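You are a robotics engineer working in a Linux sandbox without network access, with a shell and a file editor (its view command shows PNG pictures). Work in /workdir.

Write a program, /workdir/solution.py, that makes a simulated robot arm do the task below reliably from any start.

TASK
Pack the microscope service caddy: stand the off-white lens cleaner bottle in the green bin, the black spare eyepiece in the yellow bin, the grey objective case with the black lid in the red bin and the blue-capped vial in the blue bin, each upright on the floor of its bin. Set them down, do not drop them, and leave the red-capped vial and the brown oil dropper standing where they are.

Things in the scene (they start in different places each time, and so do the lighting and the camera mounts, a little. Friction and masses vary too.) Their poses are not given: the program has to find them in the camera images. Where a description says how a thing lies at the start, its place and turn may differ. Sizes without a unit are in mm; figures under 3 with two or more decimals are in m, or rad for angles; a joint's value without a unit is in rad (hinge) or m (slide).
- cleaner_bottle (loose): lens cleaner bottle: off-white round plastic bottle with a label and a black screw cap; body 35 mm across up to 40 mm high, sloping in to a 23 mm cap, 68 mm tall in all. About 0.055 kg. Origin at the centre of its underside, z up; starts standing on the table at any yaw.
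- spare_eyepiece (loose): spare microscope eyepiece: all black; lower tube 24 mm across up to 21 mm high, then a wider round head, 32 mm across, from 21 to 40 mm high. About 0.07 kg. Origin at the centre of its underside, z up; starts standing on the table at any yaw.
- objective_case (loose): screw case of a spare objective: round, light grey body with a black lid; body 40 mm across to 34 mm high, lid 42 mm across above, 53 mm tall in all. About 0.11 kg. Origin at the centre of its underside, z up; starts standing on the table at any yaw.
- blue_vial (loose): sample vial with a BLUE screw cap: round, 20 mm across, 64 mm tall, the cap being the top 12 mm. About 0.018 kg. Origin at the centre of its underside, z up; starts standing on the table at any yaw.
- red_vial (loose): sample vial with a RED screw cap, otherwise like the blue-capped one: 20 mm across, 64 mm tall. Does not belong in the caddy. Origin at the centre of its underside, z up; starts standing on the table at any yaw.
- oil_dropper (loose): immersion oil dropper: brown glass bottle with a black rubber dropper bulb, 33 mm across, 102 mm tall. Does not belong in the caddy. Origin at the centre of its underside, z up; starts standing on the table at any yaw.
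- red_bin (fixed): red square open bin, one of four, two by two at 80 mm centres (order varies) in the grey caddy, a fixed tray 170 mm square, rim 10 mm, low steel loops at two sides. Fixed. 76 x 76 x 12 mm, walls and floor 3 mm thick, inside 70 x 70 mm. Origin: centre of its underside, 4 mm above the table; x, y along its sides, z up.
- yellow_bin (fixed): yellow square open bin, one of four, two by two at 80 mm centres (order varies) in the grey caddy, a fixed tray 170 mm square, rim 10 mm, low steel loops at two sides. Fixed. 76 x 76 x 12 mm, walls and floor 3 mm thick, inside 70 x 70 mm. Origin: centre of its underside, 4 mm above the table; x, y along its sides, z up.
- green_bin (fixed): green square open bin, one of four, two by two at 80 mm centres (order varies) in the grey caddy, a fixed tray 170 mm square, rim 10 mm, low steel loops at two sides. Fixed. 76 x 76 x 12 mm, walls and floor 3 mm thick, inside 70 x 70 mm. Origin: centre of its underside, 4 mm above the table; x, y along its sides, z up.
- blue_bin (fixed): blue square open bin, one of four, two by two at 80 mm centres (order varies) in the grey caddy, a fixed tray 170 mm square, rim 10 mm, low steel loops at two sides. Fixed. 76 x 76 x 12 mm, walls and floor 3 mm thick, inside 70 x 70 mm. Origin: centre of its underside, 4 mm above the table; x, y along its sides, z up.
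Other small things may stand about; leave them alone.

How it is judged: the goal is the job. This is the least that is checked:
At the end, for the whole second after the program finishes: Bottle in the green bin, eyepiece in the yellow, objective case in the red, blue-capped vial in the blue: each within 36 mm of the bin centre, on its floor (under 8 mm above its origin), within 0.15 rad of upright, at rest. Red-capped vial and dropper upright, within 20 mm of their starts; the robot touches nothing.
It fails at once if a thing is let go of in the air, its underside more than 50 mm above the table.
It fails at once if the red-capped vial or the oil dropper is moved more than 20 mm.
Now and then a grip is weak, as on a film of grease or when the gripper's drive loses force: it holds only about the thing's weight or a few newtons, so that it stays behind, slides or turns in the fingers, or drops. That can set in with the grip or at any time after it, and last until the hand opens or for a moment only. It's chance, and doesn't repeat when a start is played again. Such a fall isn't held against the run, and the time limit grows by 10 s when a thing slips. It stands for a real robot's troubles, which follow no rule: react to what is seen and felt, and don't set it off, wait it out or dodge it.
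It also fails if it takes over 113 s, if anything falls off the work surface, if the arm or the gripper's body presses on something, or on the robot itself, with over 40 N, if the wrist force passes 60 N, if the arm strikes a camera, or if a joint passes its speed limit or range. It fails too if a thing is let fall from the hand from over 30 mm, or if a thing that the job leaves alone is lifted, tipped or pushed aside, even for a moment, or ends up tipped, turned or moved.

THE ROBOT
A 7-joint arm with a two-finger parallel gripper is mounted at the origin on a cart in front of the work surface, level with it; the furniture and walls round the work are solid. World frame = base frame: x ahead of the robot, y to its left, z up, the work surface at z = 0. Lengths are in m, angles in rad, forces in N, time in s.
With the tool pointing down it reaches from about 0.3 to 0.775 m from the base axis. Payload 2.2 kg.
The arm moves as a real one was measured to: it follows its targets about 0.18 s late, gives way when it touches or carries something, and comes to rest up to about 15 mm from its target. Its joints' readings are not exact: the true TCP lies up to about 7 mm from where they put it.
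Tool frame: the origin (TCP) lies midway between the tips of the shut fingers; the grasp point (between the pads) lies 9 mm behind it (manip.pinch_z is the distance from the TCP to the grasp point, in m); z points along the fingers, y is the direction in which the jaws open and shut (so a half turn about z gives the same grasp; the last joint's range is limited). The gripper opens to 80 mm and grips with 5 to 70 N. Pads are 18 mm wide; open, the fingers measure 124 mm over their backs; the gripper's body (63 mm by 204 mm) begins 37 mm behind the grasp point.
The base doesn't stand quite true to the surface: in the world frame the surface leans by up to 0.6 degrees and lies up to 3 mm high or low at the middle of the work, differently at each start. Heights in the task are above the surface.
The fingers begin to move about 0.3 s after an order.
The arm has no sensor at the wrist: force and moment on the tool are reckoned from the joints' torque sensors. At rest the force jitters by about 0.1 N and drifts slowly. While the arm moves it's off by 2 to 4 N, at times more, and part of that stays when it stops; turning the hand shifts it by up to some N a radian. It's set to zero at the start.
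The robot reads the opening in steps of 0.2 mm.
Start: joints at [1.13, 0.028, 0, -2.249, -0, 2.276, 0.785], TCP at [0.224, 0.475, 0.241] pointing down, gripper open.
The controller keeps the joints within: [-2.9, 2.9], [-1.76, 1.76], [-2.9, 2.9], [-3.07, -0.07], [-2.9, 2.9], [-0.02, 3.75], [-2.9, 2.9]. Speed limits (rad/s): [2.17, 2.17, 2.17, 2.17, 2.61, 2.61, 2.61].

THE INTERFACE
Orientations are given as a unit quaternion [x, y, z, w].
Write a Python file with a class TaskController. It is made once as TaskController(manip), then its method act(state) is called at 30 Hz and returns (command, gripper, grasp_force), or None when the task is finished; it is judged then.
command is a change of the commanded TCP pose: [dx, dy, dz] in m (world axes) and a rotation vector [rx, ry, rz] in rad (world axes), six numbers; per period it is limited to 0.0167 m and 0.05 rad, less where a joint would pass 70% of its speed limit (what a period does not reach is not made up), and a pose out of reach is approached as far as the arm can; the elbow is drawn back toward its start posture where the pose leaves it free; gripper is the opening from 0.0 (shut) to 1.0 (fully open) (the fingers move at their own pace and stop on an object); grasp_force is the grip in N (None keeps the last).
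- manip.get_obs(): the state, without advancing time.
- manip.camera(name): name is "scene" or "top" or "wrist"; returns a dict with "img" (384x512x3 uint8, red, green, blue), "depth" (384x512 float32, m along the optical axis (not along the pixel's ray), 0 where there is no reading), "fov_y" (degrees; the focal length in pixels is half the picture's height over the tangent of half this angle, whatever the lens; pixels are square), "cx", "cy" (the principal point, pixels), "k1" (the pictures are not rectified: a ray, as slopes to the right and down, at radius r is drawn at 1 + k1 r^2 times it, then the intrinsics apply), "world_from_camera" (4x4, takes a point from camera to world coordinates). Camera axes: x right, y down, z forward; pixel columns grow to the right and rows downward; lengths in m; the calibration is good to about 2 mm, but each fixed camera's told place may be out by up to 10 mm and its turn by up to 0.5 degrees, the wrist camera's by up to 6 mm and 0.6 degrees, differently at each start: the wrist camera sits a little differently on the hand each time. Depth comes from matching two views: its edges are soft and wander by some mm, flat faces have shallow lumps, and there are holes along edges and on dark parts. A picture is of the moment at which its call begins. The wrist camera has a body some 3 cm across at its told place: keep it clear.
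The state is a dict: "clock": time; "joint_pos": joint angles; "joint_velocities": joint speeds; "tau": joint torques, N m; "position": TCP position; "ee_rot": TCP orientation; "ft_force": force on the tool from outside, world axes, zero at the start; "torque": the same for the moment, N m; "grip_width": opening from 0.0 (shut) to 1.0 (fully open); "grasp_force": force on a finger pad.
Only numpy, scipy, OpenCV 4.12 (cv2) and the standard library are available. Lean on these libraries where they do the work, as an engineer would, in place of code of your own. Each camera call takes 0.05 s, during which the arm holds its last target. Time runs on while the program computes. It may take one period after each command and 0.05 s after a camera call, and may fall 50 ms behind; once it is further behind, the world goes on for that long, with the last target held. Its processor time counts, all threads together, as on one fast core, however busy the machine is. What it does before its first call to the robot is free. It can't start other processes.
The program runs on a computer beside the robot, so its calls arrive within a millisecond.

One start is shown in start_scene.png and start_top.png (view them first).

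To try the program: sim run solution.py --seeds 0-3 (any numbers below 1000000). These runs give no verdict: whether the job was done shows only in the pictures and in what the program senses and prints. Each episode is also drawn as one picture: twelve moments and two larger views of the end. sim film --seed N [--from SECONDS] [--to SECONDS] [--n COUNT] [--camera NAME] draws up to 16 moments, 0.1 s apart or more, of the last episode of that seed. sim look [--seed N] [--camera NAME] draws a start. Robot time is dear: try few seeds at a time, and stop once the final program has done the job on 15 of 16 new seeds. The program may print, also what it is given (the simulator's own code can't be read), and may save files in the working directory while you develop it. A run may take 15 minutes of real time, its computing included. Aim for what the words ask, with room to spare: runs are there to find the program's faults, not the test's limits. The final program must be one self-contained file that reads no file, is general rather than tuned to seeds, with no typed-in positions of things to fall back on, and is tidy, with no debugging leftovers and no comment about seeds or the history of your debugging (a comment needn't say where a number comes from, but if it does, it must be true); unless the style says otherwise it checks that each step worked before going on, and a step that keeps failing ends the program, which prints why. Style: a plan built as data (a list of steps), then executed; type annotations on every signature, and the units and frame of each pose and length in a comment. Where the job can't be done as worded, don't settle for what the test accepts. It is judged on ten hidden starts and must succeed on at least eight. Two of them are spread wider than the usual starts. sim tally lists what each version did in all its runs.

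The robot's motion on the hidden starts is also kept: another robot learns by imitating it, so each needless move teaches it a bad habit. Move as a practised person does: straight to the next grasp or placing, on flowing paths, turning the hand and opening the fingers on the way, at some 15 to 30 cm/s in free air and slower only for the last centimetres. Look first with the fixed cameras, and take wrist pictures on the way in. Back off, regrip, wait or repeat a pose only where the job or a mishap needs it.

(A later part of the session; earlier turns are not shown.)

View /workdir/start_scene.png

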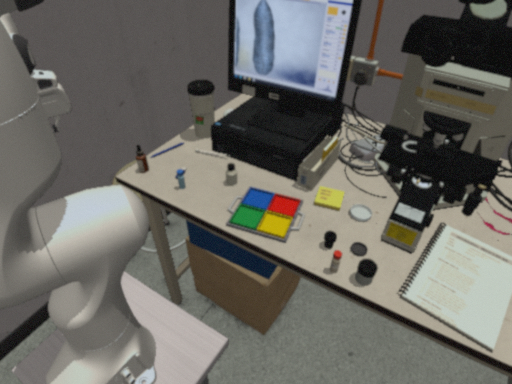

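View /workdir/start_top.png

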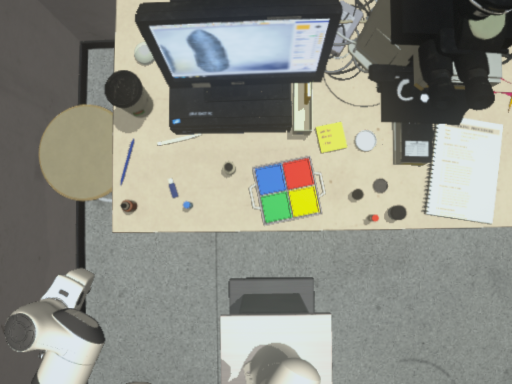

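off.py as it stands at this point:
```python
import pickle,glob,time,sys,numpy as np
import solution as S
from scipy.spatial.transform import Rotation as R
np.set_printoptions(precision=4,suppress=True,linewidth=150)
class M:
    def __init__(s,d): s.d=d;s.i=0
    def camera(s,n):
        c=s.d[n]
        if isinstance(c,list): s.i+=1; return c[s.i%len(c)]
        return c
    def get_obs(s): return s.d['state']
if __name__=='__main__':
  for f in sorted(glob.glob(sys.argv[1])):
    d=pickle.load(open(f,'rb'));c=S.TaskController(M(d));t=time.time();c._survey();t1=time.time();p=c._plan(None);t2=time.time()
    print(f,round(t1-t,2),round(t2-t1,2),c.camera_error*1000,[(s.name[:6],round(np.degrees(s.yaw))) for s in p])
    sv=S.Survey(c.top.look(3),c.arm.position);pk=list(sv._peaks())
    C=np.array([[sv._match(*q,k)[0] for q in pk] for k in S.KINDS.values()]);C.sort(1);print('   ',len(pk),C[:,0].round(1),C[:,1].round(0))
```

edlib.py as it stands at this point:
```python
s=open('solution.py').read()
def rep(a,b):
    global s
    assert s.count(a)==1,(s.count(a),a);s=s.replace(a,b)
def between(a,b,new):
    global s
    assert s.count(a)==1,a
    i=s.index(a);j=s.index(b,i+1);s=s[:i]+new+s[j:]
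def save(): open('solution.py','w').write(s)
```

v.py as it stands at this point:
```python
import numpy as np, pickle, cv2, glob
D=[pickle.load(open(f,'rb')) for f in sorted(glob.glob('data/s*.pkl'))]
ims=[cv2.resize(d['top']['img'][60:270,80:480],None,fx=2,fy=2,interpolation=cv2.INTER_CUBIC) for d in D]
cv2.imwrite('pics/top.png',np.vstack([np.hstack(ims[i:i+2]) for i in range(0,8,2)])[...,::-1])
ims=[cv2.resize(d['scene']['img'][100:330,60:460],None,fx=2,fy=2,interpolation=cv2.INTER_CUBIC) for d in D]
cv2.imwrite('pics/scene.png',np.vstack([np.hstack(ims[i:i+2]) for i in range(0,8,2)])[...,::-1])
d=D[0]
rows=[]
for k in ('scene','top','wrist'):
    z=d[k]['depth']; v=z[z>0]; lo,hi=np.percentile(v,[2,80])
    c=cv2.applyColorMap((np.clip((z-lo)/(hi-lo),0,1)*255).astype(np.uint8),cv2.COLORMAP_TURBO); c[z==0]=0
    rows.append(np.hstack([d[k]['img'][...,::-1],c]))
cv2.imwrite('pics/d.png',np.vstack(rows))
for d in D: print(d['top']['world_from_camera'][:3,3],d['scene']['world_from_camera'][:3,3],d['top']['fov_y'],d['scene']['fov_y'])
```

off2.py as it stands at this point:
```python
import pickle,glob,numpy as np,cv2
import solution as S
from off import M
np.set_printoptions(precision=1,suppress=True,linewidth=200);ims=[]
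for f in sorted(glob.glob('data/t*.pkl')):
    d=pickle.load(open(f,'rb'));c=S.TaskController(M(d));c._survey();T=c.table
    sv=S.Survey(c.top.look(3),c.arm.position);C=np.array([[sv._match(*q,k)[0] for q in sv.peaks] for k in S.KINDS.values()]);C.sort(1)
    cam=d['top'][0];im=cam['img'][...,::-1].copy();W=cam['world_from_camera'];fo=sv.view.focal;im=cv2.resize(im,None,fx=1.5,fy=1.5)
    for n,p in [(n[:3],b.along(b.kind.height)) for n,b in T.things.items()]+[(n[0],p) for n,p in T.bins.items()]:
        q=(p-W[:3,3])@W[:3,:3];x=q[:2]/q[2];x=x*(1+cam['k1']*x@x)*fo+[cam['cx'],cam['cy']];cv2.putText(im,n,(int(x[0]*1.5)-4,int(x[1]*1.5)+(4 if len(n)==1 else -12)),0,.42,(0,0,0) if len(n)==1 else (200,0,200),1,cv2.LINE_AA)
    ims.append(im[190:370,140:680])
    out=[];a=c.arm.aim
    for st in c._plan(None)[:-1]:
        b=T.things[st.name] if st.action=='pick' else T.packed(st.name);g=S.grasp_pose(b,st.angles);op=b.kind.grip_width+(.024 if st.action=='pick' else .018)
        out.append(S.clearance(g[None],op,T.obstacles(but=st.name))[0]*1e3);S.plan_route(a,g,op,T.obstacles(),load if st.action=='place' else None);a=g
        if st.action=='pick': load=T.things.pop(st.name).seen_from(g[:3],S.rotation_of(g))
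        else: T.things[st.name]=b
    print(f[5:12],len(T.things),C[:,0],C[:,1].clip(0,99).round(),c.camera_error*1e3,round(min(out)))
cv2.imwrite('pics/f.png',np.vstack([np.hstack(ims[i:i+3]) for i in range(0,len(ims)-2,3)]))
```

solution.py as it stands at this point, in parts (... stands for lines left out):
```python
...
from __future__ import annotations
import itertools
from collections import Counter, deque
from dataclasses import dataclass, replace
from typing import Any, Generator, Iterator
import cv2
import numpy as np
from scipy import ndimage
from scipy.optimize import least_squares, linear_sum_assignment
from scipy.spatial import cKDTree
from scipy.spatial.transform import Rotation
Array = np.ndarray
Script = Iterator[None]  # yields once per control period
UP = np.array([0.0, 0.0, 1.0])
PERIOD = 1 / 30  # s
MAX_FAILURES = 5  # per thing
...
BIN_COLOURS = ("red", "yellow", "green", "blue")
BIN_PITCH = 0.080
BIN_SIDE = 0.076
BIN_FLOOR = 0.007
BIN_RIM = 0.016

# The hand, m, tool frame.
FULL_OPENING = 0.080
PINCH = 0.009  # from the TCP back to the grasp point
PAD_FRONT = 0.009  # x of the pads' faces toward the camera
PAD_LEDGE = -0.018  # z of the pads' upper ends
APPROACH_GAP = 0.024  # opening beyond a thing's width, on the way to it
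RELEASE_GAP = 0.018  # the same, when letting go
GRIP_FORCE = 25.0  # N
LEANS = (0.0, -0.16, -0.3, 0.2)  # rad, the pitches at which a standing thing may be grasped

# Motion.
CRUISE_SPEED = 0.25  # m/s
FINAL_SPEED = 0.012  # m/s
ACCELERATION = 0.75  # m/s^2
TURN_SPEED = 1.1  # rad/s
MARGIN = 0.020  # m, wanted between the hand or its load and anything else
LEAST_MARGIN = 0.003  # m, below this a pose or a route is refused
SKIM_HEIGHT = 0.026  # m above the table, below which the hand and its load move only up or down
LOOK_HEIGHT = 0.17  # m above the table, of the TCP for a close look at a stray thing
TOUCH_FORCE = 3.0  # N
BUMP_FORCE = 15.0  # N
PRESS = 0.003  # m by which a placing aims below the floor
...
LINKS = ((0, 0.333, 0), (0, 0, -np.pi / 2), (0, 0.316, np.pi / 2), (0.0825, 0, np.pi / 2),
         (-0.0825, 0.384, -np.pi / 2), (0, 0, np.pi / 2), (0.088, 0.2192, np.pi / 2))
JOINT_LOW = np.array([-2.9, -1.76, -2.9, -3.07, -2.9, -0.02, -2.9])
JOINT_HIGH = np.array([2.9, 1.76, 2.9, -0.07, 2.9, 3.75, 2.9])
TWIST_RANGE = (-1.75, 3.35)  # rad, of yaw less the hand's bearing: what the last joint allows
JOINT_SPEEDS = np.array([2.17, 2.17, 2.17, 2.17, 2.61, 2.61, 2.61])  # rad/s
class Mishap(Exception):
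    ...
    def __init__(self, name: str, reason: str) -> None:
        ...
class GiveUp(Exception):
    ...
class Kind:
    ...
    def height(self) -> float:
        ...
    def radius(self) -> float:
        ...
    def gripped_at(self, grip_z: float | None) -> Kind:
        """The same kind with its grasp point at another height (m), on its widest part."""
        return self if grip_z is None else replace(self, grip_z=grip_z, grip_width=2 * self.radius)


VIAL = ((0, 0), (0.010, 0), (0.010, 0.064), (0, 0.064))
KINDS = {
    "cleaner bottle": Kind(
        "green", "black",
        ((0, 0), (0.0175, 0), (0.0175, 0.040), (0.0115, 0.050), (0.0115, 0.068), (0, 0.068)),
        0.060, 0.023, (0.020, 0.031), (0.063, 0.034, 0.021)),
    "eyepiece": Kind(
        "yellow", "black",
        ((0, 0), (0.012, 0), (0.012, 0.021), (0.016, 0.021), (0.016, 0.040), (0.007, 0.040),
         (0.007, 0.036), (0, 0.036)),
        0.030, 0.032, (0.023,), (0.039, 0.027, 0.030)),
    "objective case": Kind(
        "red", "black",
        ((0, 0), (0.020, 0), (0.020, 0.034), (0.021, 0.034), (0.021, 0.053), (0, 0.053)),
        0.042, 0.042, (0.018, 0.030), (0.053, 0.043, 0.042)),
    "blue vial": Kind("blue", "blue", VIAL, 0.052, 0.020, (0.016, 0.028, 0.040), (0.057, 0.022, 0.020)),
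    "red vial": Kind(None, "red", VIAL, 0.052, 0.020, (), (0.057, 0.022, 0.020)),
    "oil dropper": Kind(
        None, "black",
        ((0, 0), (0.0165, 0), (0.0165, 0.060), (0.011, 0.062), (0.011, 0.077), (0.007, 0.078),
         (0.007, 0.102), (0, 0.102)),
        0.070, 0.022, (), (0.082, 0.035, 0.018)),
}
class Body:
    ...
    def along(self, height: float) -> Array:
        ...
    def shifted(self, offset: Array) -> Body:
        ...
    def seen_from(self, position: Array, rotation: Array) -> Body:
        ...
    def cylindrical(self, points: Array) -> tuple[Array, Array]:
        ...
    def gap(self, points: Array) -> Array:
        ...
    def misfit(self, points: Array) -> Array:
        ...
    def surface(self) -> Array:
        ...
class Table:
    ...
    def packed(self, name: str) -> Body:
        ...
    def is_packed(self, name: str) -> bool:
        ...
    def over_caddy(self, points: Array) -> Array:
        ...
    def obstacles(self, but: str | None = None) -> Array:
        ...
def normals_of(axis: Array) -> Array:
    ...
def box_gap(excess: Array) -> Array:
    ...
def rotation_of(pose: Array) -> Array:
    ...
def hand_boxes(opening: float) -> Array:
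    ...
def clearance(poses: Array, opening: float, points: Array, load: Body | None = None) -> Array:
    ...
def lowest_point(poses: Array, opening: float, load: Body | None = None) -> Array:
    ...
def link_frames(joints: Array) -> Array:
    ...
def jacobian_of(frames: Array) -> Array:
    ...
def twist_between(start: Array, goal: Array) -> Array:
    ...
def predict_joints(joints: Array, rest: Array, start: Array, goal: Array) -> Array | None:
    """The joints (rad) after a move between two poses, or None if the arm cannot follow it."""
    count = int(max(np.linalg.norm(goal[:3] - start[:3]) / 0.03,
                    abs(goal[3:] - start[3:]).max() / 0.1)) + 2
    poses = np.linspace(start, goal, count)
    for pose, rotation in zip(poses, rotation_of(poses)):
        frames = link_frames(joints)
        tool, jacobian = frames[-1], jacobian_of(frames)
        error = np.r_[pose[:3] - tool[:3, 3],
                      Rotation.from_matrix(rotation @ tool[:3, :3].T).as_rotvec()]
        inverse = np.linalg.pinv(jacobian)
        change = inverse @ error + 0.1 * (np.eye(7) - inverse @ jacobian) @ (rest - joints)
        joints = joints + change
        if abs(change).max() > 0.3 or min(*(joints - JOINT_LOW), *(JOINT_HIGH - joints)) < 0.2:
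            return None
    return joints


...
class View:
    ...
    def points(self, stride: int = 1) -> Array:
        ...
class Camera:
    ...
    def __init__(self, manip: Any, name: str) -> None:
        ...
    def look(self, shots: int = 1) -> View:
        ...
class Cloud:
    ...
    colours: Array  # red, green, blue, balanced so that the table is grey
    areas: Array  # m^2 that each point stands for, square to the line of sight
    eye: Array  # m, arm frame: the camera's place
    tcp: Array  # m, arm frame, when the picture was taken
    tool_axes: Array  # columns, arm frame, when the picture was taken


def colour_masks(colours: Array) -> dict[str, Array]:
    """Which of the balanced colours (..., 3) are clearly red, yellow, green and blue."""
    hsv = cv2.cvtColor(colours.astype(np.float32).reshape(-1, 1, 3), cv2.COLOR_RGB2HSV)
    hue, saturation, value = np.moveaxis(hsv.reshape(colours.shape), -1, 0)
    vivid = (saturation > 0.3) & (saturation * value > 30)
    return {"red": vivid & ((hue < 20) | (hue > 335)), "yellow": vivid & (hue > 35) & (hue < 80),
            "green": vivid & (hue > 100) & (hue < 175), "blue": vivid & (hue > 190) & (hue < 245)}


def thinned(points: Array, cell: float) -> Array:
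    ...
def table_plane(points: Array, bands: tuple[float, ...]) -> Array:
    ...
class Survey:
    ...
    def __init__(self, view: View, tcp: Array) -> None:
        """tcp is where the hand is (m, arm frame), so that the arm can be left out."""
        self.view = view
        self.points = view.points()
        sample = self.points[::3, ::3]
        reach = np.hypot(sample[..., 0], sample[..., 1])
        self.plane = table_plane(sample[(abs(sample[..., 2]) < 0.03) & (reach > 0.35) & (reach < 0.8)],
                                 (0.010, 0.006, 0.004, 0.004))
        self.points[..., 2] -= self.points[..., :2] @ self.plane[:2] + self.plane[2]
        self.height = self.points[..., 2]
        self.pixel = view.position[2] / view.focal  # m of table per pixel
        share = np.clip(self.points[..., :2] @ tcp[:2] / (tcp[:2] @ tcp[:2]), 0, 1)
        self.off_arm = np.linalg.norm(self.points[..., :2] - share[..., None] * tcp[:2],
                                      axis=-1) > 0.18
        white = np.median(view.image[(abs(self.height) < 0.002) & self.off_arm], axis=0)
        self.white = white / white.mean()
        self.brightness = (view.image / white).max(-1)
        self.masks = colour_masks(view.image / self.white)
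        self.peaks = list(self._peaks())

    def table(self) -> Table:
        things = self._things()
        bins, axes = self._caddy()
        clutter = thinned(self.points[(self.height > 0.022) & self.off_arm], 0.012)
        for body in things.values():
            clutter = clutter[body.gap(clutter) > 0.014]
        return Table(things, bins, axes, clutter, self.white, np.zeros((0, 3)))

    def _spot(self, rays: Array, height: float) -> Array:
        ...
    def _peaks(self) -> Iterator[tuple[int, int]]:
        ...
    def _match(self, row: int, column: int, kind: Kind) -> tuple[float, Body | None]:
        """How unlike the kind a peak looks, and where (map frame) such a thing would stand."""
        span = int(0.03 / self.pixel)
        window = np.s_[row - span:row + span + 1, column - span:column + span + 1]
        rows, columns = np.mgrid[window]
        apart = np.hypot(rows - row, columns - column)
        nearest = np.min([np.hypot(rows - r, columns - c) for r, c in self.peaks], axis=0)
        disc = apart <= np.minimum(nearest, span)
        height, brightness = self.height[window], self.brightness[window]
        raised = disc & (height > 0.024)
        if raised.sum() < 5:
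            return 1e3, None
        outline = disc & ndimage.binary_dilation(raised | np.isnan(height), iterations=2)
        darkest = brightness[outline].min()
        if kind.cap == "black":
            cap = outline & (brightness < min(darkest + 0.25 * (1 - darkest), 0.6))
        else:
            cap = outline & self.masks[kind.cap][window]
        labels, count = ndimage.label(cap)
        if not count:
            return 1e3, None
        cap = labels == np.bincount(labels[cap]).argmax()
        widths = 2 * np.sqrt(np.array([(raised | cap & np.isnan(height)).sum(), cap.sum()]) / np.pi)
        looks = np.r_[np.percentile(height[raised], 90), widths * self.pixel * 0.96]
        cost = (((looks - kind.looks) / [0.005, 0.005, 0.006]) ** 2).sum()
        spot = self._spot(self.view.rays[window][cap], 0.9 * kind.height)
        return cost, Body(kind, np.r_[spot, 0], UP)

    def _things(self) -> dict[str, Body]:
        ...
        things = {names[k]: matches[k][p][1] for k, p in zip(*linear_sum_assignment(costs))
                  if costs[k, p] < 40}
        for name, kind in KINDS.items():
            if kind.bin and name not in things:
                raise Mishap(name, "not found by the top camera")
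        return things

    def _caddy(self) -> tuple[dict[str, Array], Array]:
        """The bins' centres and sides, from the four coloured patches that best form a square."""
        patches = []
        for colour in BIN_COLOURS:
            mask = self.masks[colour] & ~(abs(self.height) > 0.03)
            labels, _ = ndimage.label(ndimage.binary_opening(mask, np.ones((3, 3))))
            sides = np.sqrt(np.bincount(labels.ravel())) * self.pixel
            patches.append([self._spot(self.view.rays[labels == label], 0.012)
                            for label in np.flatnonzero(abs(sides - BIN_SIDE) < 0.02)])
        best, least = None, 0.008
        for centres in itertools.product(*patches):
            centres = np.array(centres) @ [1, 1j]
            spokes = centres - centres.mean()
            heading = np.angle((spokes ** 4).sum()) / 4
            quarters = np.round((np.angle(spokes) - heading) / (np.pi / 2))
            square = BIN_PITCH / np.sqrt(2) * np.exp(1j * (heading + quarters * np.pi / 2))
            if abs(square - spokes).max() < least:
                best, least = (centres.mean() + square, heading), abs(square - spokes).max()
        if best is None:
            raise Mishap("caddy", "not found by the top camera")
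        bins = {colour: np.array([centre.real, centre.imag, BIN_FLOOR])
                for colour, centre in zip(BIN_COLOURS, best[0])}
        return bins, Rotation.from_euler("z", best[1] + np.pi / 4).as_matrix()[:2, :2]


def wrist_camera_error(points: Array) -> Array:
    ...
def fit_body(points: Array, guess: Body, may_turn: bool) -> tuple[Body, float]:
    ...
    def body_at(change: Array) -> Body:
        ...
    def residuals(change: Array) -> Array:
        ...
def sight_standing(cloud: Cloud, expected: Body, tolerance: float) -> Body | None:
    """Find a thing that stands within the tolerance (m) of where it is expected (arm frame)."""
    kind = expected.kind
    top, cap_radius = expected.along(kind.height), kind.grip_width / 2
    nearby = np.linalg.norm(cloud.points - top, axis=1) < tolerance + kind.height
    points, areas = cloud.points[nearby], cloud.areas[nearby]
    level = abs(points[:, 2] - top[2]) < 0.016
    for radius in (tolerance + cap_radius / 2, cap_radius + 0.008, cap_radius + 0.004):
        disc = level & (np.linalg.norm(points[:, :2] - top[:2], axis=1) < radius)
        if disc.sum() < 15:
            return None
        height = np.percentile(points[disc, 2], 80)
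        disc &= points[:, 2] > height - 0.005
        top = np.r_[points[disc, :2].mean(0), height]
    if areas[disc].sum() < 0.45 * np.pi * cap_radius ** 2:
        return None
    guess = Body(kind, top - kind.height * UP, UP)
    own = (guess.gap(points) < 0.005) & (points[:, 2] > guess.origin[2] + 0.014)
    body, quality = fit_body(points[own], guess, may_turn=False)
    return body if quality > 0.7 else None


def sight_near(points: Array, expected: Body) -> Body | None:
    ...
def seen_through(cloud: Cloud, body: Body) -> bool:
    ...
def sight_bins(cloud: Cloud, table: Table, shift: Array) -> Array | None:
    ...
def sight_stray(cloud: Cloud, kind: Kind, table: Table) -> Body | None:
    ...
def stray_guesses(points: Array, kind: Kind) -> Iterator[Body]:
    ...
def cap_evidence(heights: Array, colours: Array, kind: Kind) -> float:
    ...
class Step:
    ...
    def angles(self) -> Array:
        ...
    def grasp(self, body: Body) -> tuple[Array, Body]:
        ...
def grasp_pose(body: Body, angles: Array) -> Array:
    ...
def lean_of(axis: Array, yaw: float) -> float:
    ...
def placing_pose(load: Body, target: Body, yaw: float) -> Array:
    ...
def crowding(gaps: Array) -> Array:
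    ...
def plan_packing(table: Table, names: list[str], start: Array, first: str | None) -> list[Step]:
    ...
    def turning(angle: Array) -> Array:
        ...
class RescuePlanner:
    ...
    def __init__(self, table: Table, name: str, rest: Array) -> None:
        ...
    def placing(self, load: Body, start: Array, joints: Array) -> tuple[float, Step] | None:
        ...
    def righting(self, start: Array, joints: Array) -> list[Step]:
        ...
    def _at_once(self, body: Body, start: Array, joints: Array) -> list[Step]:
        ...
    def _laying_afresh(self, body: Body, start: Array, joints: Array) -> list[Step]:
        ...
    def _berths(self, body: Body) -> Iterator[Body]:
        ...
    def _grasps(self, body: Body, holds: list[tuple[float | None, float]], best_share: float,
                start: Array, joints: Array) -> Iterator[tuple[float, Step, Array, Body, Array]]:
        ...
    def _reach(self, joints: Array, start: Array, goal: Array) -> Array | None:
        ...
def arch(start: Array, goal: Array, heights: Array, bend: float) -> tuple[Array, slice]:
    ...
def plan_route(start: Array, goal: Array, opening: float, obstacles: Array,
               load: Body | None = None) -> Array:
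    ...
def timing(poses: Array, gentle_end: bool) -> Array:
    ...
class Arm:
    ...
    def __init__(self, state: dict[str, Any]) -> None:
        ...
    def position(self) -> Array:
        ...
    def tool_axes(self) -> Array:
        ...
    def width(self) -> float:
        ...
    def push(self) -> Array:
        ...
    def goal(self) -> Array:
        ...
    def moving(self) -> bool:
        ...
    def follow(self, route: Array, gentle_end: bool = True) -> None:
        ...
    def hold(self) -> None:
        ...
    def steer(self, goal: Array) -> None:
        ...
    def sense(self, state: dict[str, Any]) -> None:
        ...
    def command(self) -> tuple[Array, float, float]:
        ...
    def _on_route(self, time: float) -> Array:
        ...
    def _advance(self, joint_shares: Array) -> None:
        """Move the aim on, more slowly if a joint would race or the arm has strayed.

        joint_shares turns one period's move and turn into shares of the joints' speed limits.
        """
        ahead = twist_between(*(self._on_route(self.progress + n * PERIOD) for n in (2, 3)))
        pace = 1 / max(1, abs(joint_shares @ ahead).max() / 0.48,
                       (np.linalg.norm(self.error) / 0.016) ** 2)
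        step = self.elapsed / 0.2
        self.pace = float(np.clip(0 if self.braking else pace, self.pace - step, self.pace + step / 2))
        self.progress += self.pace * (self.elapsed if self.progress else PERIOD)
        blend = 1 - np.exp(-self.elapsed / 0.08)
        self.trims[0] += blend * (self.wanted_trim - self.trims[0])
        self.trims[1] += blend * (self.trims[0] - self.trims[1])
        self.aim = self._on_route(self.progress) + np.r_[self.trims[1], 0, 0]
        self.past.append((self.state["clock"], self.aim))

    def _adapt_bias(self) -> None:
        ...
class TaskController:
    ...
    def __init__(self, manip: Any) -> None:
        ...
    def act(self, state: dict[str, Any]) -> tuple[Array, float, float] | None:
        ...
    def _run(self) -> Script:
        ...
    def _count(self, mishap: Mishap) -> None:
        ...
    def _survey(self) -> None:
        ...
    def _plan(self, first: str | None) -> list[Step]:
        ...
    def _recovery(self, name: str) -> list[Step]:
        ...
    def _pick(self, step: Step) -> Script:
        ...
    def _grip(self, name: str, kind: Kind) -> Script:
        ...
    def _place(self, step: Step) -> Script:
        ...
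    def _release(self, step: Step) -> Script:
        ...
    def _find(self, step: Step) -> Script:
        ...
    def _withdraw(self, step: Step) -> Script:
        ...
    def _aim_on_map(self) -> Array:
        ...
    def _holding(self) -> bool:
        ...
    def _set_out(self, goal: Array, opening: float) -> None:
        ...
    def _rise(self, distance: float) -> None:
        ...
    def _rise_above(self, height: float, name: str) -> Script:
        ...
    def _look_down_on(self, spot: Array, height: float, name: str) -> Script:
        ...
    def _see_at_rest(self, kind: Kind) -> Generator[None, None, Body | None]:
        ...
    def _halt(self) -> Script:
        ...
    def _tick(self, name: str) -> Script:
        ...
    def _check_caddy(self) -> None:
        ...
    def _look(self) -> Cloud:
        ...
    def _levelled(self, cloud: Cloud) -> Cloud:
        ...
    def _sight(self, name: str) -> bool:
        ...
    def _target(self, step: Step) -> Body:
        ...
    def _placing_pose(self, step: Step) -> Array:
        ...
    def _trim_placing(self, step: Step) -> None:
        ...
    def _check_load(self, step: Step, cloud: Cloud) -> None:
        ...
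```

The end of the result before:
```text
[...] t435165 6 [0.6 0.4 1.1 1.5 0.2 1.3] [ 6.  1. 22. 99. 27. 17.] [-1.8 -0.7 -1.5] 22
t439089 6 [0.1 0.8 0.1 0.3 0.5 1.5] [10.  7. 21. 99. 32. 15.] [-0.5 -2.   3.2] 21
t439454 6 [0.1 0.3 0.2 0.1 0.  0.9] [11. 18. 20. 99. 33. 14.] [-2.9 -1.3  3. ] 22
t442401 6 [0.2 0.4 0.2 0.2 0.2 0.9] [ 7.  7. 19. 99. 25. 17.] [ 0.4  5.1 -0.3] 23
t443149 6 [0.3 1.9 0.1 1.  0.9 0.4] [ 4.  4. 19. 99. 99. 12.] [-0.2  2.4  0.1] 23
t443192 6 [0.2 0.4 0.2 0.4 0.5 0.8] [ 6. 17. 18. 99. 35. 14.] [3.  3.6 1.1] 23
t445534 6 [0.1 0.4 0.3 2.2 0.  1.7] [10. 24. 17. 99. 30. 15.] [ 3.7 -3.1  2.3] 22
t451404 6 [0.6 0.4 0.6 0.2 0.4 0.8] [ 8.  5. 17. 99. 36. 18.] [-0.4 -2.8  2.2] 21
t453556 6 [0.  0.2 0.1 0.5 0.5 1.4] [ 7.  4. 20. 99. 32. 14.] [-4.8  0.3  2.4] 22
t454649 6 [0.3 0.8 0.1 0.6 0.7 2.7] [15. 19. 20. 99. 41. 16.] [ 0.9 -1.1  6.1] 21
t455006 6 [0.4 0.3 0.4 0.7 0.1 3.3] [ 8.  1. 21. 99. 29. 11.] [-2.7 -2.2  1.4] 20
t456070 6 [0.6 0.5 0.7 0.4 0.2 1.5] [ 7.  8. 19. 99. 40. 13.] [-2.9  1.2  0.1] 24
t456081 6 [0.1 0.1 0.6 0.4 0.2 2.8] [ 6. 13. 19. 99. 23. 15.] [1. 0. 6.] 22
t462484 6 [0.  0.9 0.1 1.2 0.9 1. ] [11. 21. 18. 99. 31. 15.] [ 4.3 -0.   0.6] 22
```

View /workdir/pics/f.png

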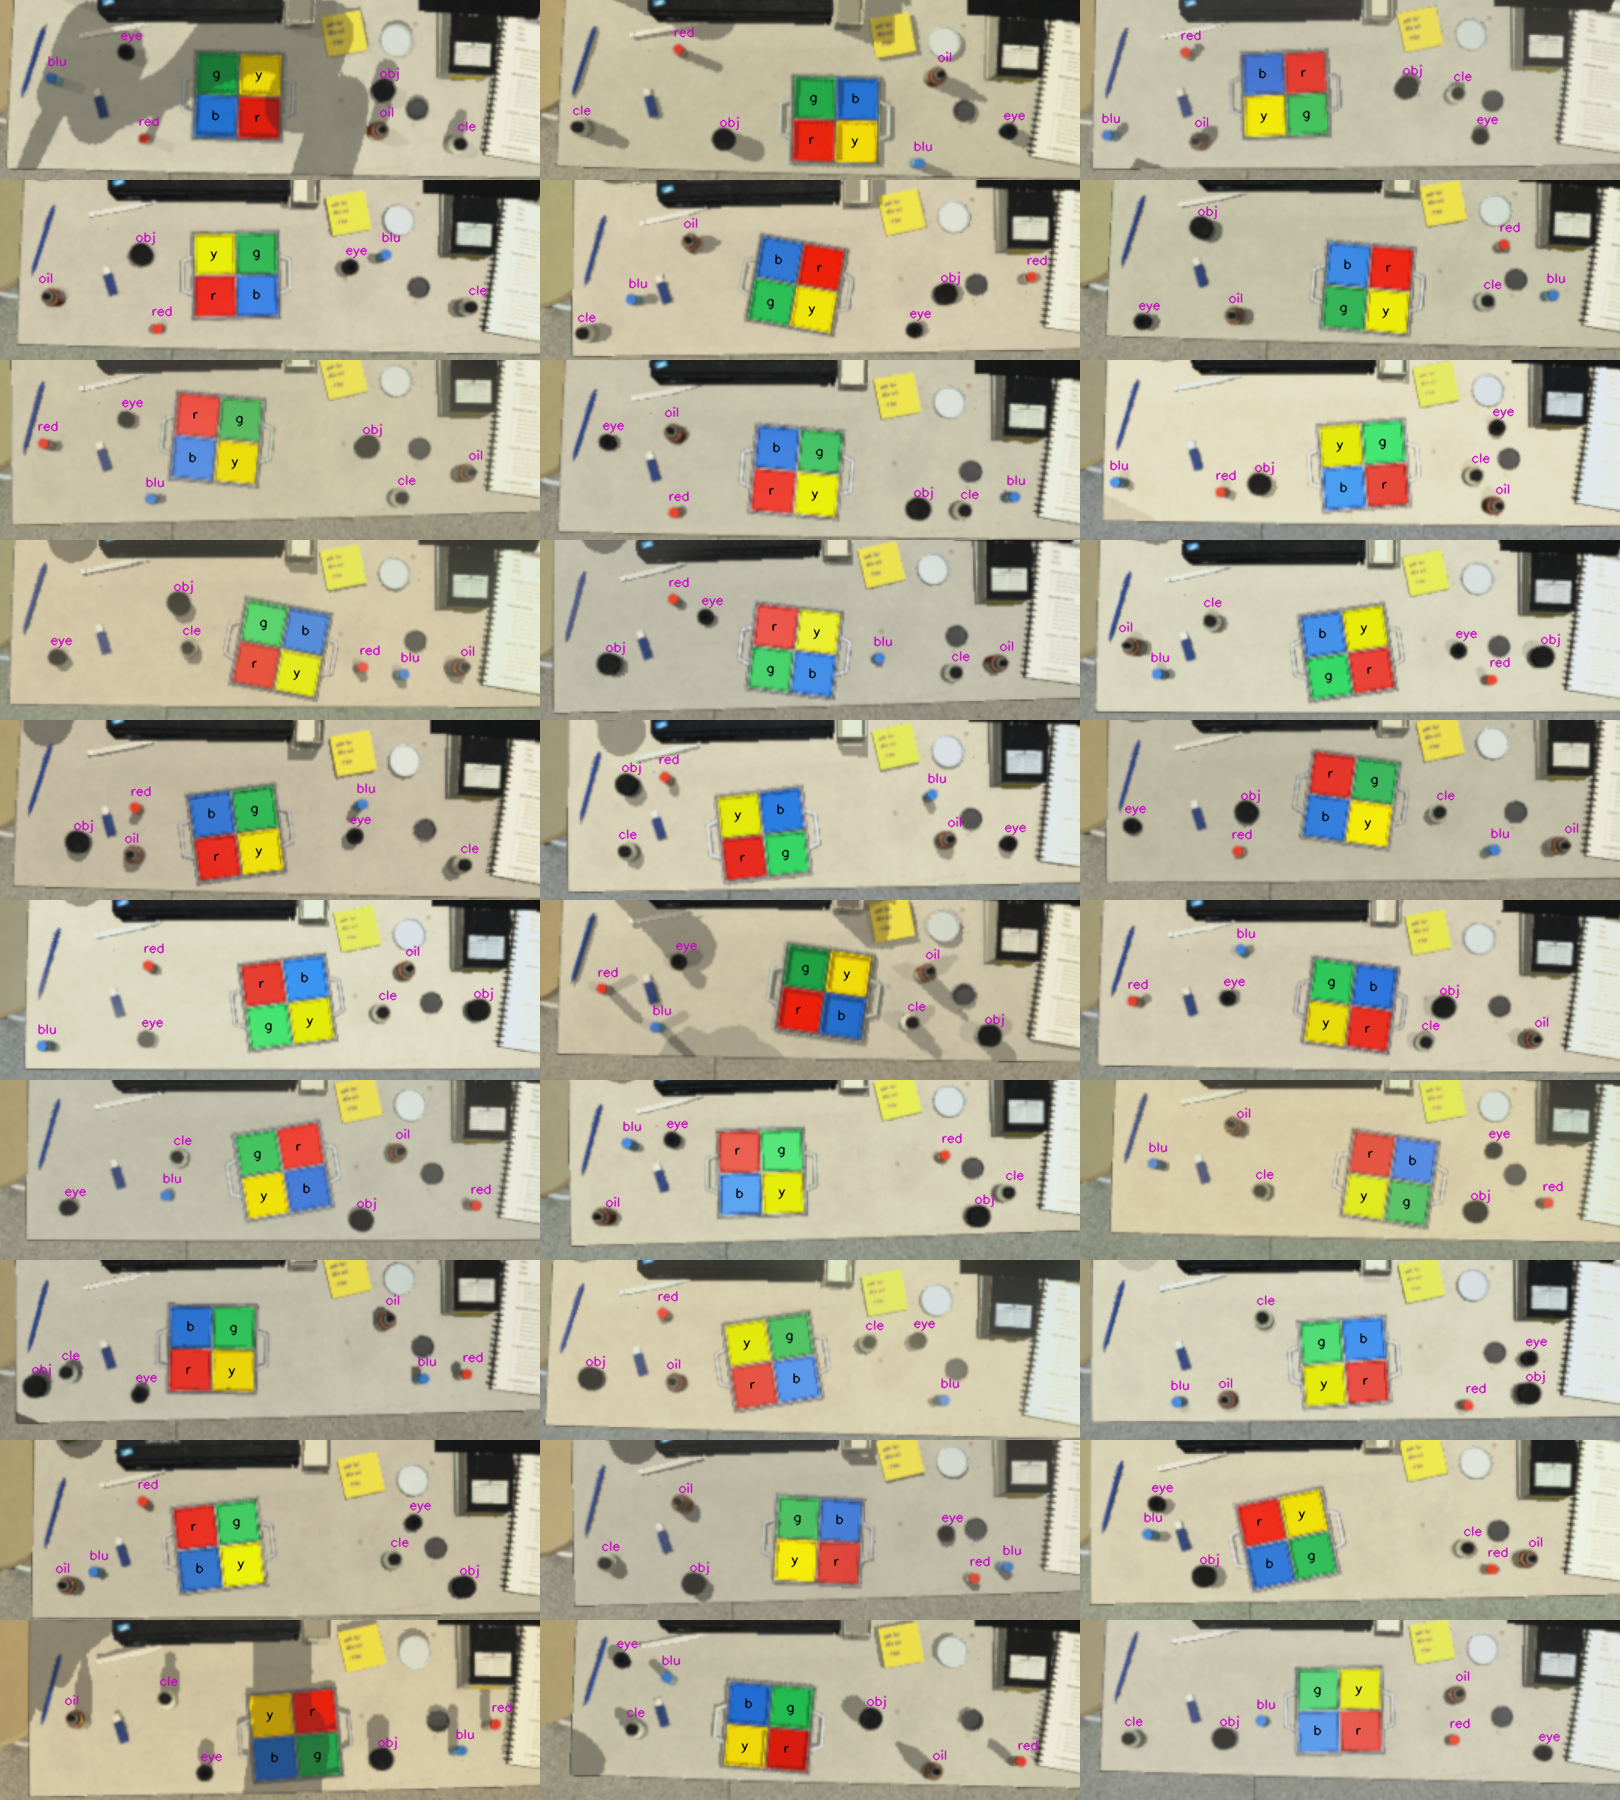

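```bash
cd /workdir; cat > off3.py <<'E'
import pickle,glob,numpy as np,cv2
import solution as S
from off import M
from scipy import ndimage
np.set_printoptions(precision=2,suppress=True,linewidth=200);T_=[];F=[]
for f in sorted(glob.glob('data/[ts]*.pkl')):
    d=pickle.load(open(f,'rb'));c=S.TaskController(M(d));c._survey();T=c.table;sv=S.Survey(c.top.look(3),c.arm.position)
    P=np.array([b.origin[:2] for b in T.things.values()])
    lab,_=ndimage.label(sv.height>.016,np.ones((3,3)));sz=np.bincount(lab.ravel())
    for r,k in sv.peaks:
        p=sv._spot(sv.view.rays[r,k][None],.05);w=np.s_[r-3:r+4,k-3:k+4];true=np.linalg.norm(P-p,axis=1).min()<.02
        l=lab[w];l=l[l>0]
        row=[*p,sv.brightness[w].min(),np.median(sv.brightness[w]),np.sqrt(sz[np.bincount(l).argmax()])*sv.pixel,min(sv._match(r,k,K)[0] for K in S.KINDS.values())]
        (T_ if true else F).append(row)
print(np.array(F));print(np.percentile(T_,[0,50,95,100],axis=0))
E
python3 off3.py
```

```text
[[   0.71   -0.11    0.58    0.68    0.54    5.33]
 [   0.66   -0.08    0.49    0.64    0.54    5.19]
 [   0.69   -0.1     0.4     1.01    0.05    7.78]
 [   0.45   -0.35    0.11    0.37    0.04    0.68]
 [   0.57   -0.24    0.12    0.37    0.04    2.49]
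 [   0.71   -0.1     0.59    1.03    0.04   16.33]
 [   0.67   -0.09    0.47    0.58    0.02    4.51]
 [   0.68   -0.1     0.4     0.74    0.41    4.87]
 [   0.72   -0.11    0.63    0.7     0.59 1000.  ]
 [   0.66   -0.1     0.47    0.56    0.59    2.47]
 [   0.69   -0.1     0.58    0.78    0.59   16.06]
 [   0.65   -0.1     0.5     0.64    0.59    3.04]
 [   0.7    -0.11    0.64    0.67    0.59 1000.  ]
 [   0.65   -0.09    0.61    0.72    0.59   20.89]
 [   0.77   -0.11    0.57    0.86    0.58    2.25]
 [   0.71   -0.11    0.6     0.81    0.58   12.87]
 [   0.67   -0.1     0.44    0.53    0.58    2.88]
 [   0.65   -0.1     0.55    0.65    0.57    7.05]
 [   0.66   -0.09    0.44    0.58    0.59    3.48]
 [   0.65   -0.1     0.38    0.56    0.59    4.82]
 [   0.66   -0.1     0.48    0.56    0.59    1.26]
 [   0.67   -0.08    0.44    0.58    0.59    4.62]
 [   0.67   -0.06    0.36    0.56    0.6     3.7 ]
 [   0.66   -0.09    0.44    0.53    0.6     1.62]
 [   0.71   -0.12    0.49    0.98    0.58    6.99]
 [   0.66   -0.1     0.43    0.55    0.58    7.49]
 [   0.71   -0.1     0.58    0.77    0.57   14.98]
 [   0.65   -0.08    0.52    0.61    0.57    4.89]
 [   0.67   -0.08    0.54    0.58    0.58    0.93]
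 [   0.7    -0.11    0.53    0.81    0.59    6.68]
 [   0.67   -0.08    0.39    0.54    0.58    7.35]
 [   0.45    0.41    0.1     0.38    0.04    0.86]
 [   0.66   -0.1     0.48    0.67    0.58    3.51]
 [   0.58    0.22    0.35    0.48    0.03    0.4 ]
 [   0.67   -0.11    0.39    0.66    0.58    4.66]
 [   0.68   -0.1     0.46    0.6     0.59    3.55]
 [   0.72   -0.11    0.63    0.72    0.58   21.38]
 [   0.67   -0.08    0.41    0.52    0.58    0.79]
 [   0.7    -0.11    0.55    0.77    0.59    8.42]
 [   0.66   -0.1     0.7     0.94    0.59   12.47]
 [   0.66   -0.09    0.53    0.77    0.59   13.18]]
[[ 0.4  -0.41  0.1   0.14  0.02  0.  ]
 [ 0.48  0.    0.22  0.38  0.03  0.41]
 [ 0.59  0.4   0.7   1.12  0.04  1.6 ]
 [ 0.62  0.44  0.92  1.19  0.05  3.29]]
```

```bash
cd /workdir; cat > ed10.py <<'E'
from edlib import *
between("        darkest = brightness[outline].min()","        labels, count = ndimage.label(cap)",'''        red, green, blue = np.moveaxis(self.colours[window], -1, 0)
        likeness = {"black": 1 - self.brightness[window], "blue": (blue - red) / 100,
                    "red": (red - np.maximum(green, blue)) / 100}[kind.cap]
        strongest = likeness[outline].max()
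        cap = outline & (likeness > max(0.2, strongest * (0.75 if kind.cap == "black" else 0.5)))
''')
rep("height, brightness = self.height[window], self.brightness[window]","height = self.height[window]")
rep('''        cost = (((looks - kind.looks) / [0.005, 0.005, 0.006]) ** 2).sum()
''','''        cost = ((((looks - kind.looks) / [0.005, 0.005, 0.006]) ** 2).sum()
                + (max(0.8 - strongest, 0) / 0.15) ** 2 + 12 * self.bulky[window][raised].mean())
''')
rep('''        self.masks = colour_masks(view.image / self.white)
''','''        self.colours = view.image / self.white
        labels, _ = ndimage.label(self.height > 0.016, np.ones((3, 3)))
        self.bulky = (np.sqrt(np.bincount(labels.ravel())) * self.pixel > 0.12)[labels]
''')
rep('''def colour_masks(colours: Array) -> dict[str, Array]:
    """Which of the balanced colours (..., 3) are clearly red, yellow, green and blue."""''','''def colour_masks(colours: Array, least: float = 0.3) -> dict[str, Array]:
    """Which balanced colours (..., 3), of this saturation at least, are red, yellow and so on."""''')
rep("(saturation > 0.3)","(saturation > least)")
rep('''        bins, axes = self._caddy()
''','''        caddy = self._caddy(0.3) or self._caddy(0.22) or self._caddy(0.42)
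        if caddy is None:
            raise Mishap("caddy", "not found by the top camera")
''')
rep("Table(things, bins, axes, clutter","Table(things, *caddy, clutter")
rep("def _caddy(self) -> tuple[dict[str, Array], Array]:","def _caddy(self, saturation: float) -> tuple[dict[str, Array], Array] | None:")
rep('''        patches = []
''','''        patches, masks = [], colour_masks(self.colours, saturation)
''')
rep("mask = self.masks[colour] &","mask = masks[colour] &")
rep('''            raise Mishap("caddy", "not found by the top camera")
        bins =''','''            return None
        bins =''')
rep("PAD_FRONT = 0.009  # x of the pads' faces toward the camera","PAD_FRONT = 0.008  # x of the pads' faces toward the camera, as the wrist camera reads it")
rep("PAD_LEDGE = -0.018  # z of the pads' upper ends","PAD_LEDGE = -0.017  # z of the pads' upper ends, likewise")
rep('''        self.plane = table_plane(sample[(abs(sample[..., 2]) < 0.03) & (reach > 0.35) & (reach < 0.8)],
                                 (0.010, 0.006, 0.004, 0.004))
''','''        sample = sample[(abs(sample[..., 2]) < 0.03) & (reach > 0.35) & (reach < 0.8)]
        self.plane = table_plane(sample, (0.010, 0.006, 0.004, 0.004))
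''')
rep('''    "blue vial": Kind("blue", "blue", VIAL, 0.052, 0.020, (0.016, 0.028, 0.040), (0.057, 0.022, 0.020)),''','''    "blue vial": Kind(
        "blue", "blue", VIAL, 0.052, 0.020, (0.016, 0.028, 0.040), (0.057, 0.022, 0.020)),''')
rep('''        step = self.elapsed / 0.2
        self.pace = float(np.clip(0 if self.braking else pace, self.pace - step, self.pace + step / 2))
''','''        self.pace = float(np.clip(0 if self.braking else pace,
                                  self.pace - self.elapsed / 0.2, self.pace + self.elapsed / 0.4))
''')
save()
E
cp pics/f.png pics/f0.png; python3 ed10.py; python3 off2.py; python3 off.py 'data/s*.pkl' | grep '^  '; python3 -c "
import cv2,numpy as np;a=cv2.imread('pics/f.png');b=cv2.imread('pics/f0.png');d=(abs(a.astype(int)-b).max(-1)>60);print(d.reshape(10,180,3,540).sum((1,3)).ravel())"
```

```text
t404638 6 [0.2 0.3 0.1 0.3 0.3 0.5] [11. 17. 18. 99. 41. 18.] [ 0.7  1.1 -2. ] 16
t408148 6 [1.8 0.3 0.3 0.4 0.2 1. ] [10. 18. 18. 99. 29. 13.] [-3.  -0.  -3.7] 21
t410071 6 [1.4 0.8 1.2 1.2 0.3 1.8] [10. 20. 17. 99. 51. 18.] [ 3.5  3.6 -1.8] 21
t412562 6 [0.  0.4 0.4 0.2 2.1 0.7] [11. 21. 20. 99. 42. 15.] [-2.2  0.4 -2.3] 22
t415447 6 [0.4 0.2 0.2 0.6 0.7 1.1] [12. 20. 17. 99. 37. 15.] [ 0.8  3.4 -1.1] 23
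t416584 6 [0.1 0.1 0.1 0.3 0.6 0.1] [ 9. 17. 20. 99. 41. 15.] [-4.7 -0.5  2.8] 21
t420197 6 [2.1 1.2 2.1 0.4 0.9 2.8] [ 8. 20. 20. 34. 45. 21.] [-2.2  1.1  3. ] 22
t421299 6 [0.  0.7 0.2 0.6 0.  0.6] [11. 18. 18. 99. 42. 16.] [ 1.3  5.3 -0.8] 23
t423130 6 [0.3 0.9 0.6 1.3 0.8 0.8] [ 5. 18. 20. 35. 42. 12.] [-2.4  0.1  2.9] 23
t423912 6 [1.5 1.5 1.2 0.1 0.1 2.1] [13. 17. 20. 99. 45. 16.] [-4.  -0.5 -0.9] 21
t425062 6 [0.1 0.3 0.8 0.7 0.2 3.3] [ 7. 19. 20. 99. 30. 13.] [-5.5  1.4 -3.3] 20
t426099 6 [0.5 1.  0.4 1.1 0.5 1.6] [ 7. 17. 17. 99. 31. 21.] [-2.3  2.6 -0.3] 22
t426603 6 [0.2 0.3 0.4 1.6 0.1 0.3] [ 9. 16. 17. 99. 41. 19.] [-2.2 -2.3  1.6] 22
t427086 6 [0.1 0.5 0.3 0.6 1.  1.4] [10. 20. 18. 35. 35. 16.] [-0.4  1.8  2.1] 20
t427970 6 [0.3 1.5 0.2 0.3 0.2 1.5] [10. 20. 19. 99. 38. 18.] [-3.  -1.7 -1.7] 22
t432547 6 [0.2 4.1 0.4 0.3 0.1 1.4] [ 8. 17. 21. 99. 32. 12.] [ 1.6 -0.1  6.1] 23
t435165 6 [0.6 0.4 1.1 1.4 0.3 1.3] [10. 16. 22. 99. 31. 17.] [-0.8 -0.7 -2.5] 22
t439089 6 [0.1 0.8 0.1 0.1 0.6 1.5] [12. 19. 21. 99. 38. 15.] [ 0.5 -2.   2.2] 21
t439454 6 [0.5 0.4 0.6 0.1 0.1 1.4] [12. 18. 20. 99. 40. 14.] [-1.9 -1.3  2. ] 22
t442401 6 [0.2 0.4 0.2 0.2 0.2 0.9] [10. 20. 19. 39. 33. 17.] [ 1.4  5.1 -1.3] 23
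t443149 6 [1.7 3.2 1.3 1.  0.9 1.4] [ 7. 18. 20. 99. 41. 13.] [ 0.8  2.4 -0.9] 23
t443192 6 [0.2 0.4 0.2 0.2 0.5 0.8] [ 9. 19. 18. 99. 43. 14.] [4.  3.6 0.1] 23
t445534 6 [3.2 4.7 0.7 2.3 0.1 2.3] [11. 21. 20. 99. 38. 18.] [ 4.7 -3.1  1.3] 23
t451404 6 [0.6 0.4 0.6 0.1 0.5 0.8] [11. 18. 17. 45. 44. 18.] [ 0.6 -2.8  1.2] 21
t453556 6 [0.  0.2 0.1 0.3 0.6 1.4] [10. 18. 20. 99. 41. 14.] [-3.8  0.3  1.4] 22
t454649 6 [0.7 1.3 0.6 0.5 0.7 3. ] [16. 20. 21. 99. 49. 16.] [ 1.9 -1.1  5.1] 21
t455006 6 [0.4 0.3 0.4 0.4 0.1 3.3] [ 9. 15. 21. 57. 33. 11.] [-1.7 -2.2  0.4] 22
t456070 6 [0.6 0.5 0.7 0.1 0.2 1.5] [11. 21. 19. 41. 43. 13.] [-1.9  1.2 -0.9] 23
t456081 6 [0.1 0.1 0.6 0.3 0.3 2.8] [ 7. 16. 19. 50. 32. 15.] [2. 0. 5.] 22
t462484 6 [0.4 1.2 0.5 1.3 1.  1.2] [11. 24. 19. 99. 36. 16.] [ 5.3 -0.  -0.4] 22
    7 [0.8 0.7 0.3 0.1 0.5 0.4] [   6.   21.   17. 1000.   40.   17.]
    6 [0.  0.4 0.1 0.2 0.1 1.5] [  11.   20.   19. 1000.   35.   14.]
    6 [0.1 0.5 0.8 0.1 0.3 1.7] [  14.   16.   19. 1000.   34.   15.]
    7 [0.4 0.7 0.3 0.3 1.6 0.7] [11. 19. 25. 32. 35. 12.]
    7 [0.1 0.3 0.3 0.3 0.2 0.7] [12. 10. 21. 32. 34. 14.]
    6 [0.1 0.3 0.6 0.2 1.9 2.5] [   7.   17.   20. 1000.   29.   16.]
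    8 [0.7 1.1 2.2 0.6 0.7 1.8] [10.  8. 17. 19. 35. 18.]
    7 [0.4 0.8 0.5 0.9 1.3 1.2] [  11.   14.   19. 1000.   35.   13.]
[159  79  96 140 126 117   0 117  96   0  79 132 151 104  79 130  77  99
 153  88   0 120   0  95 123 134  88 126  80   0]
```

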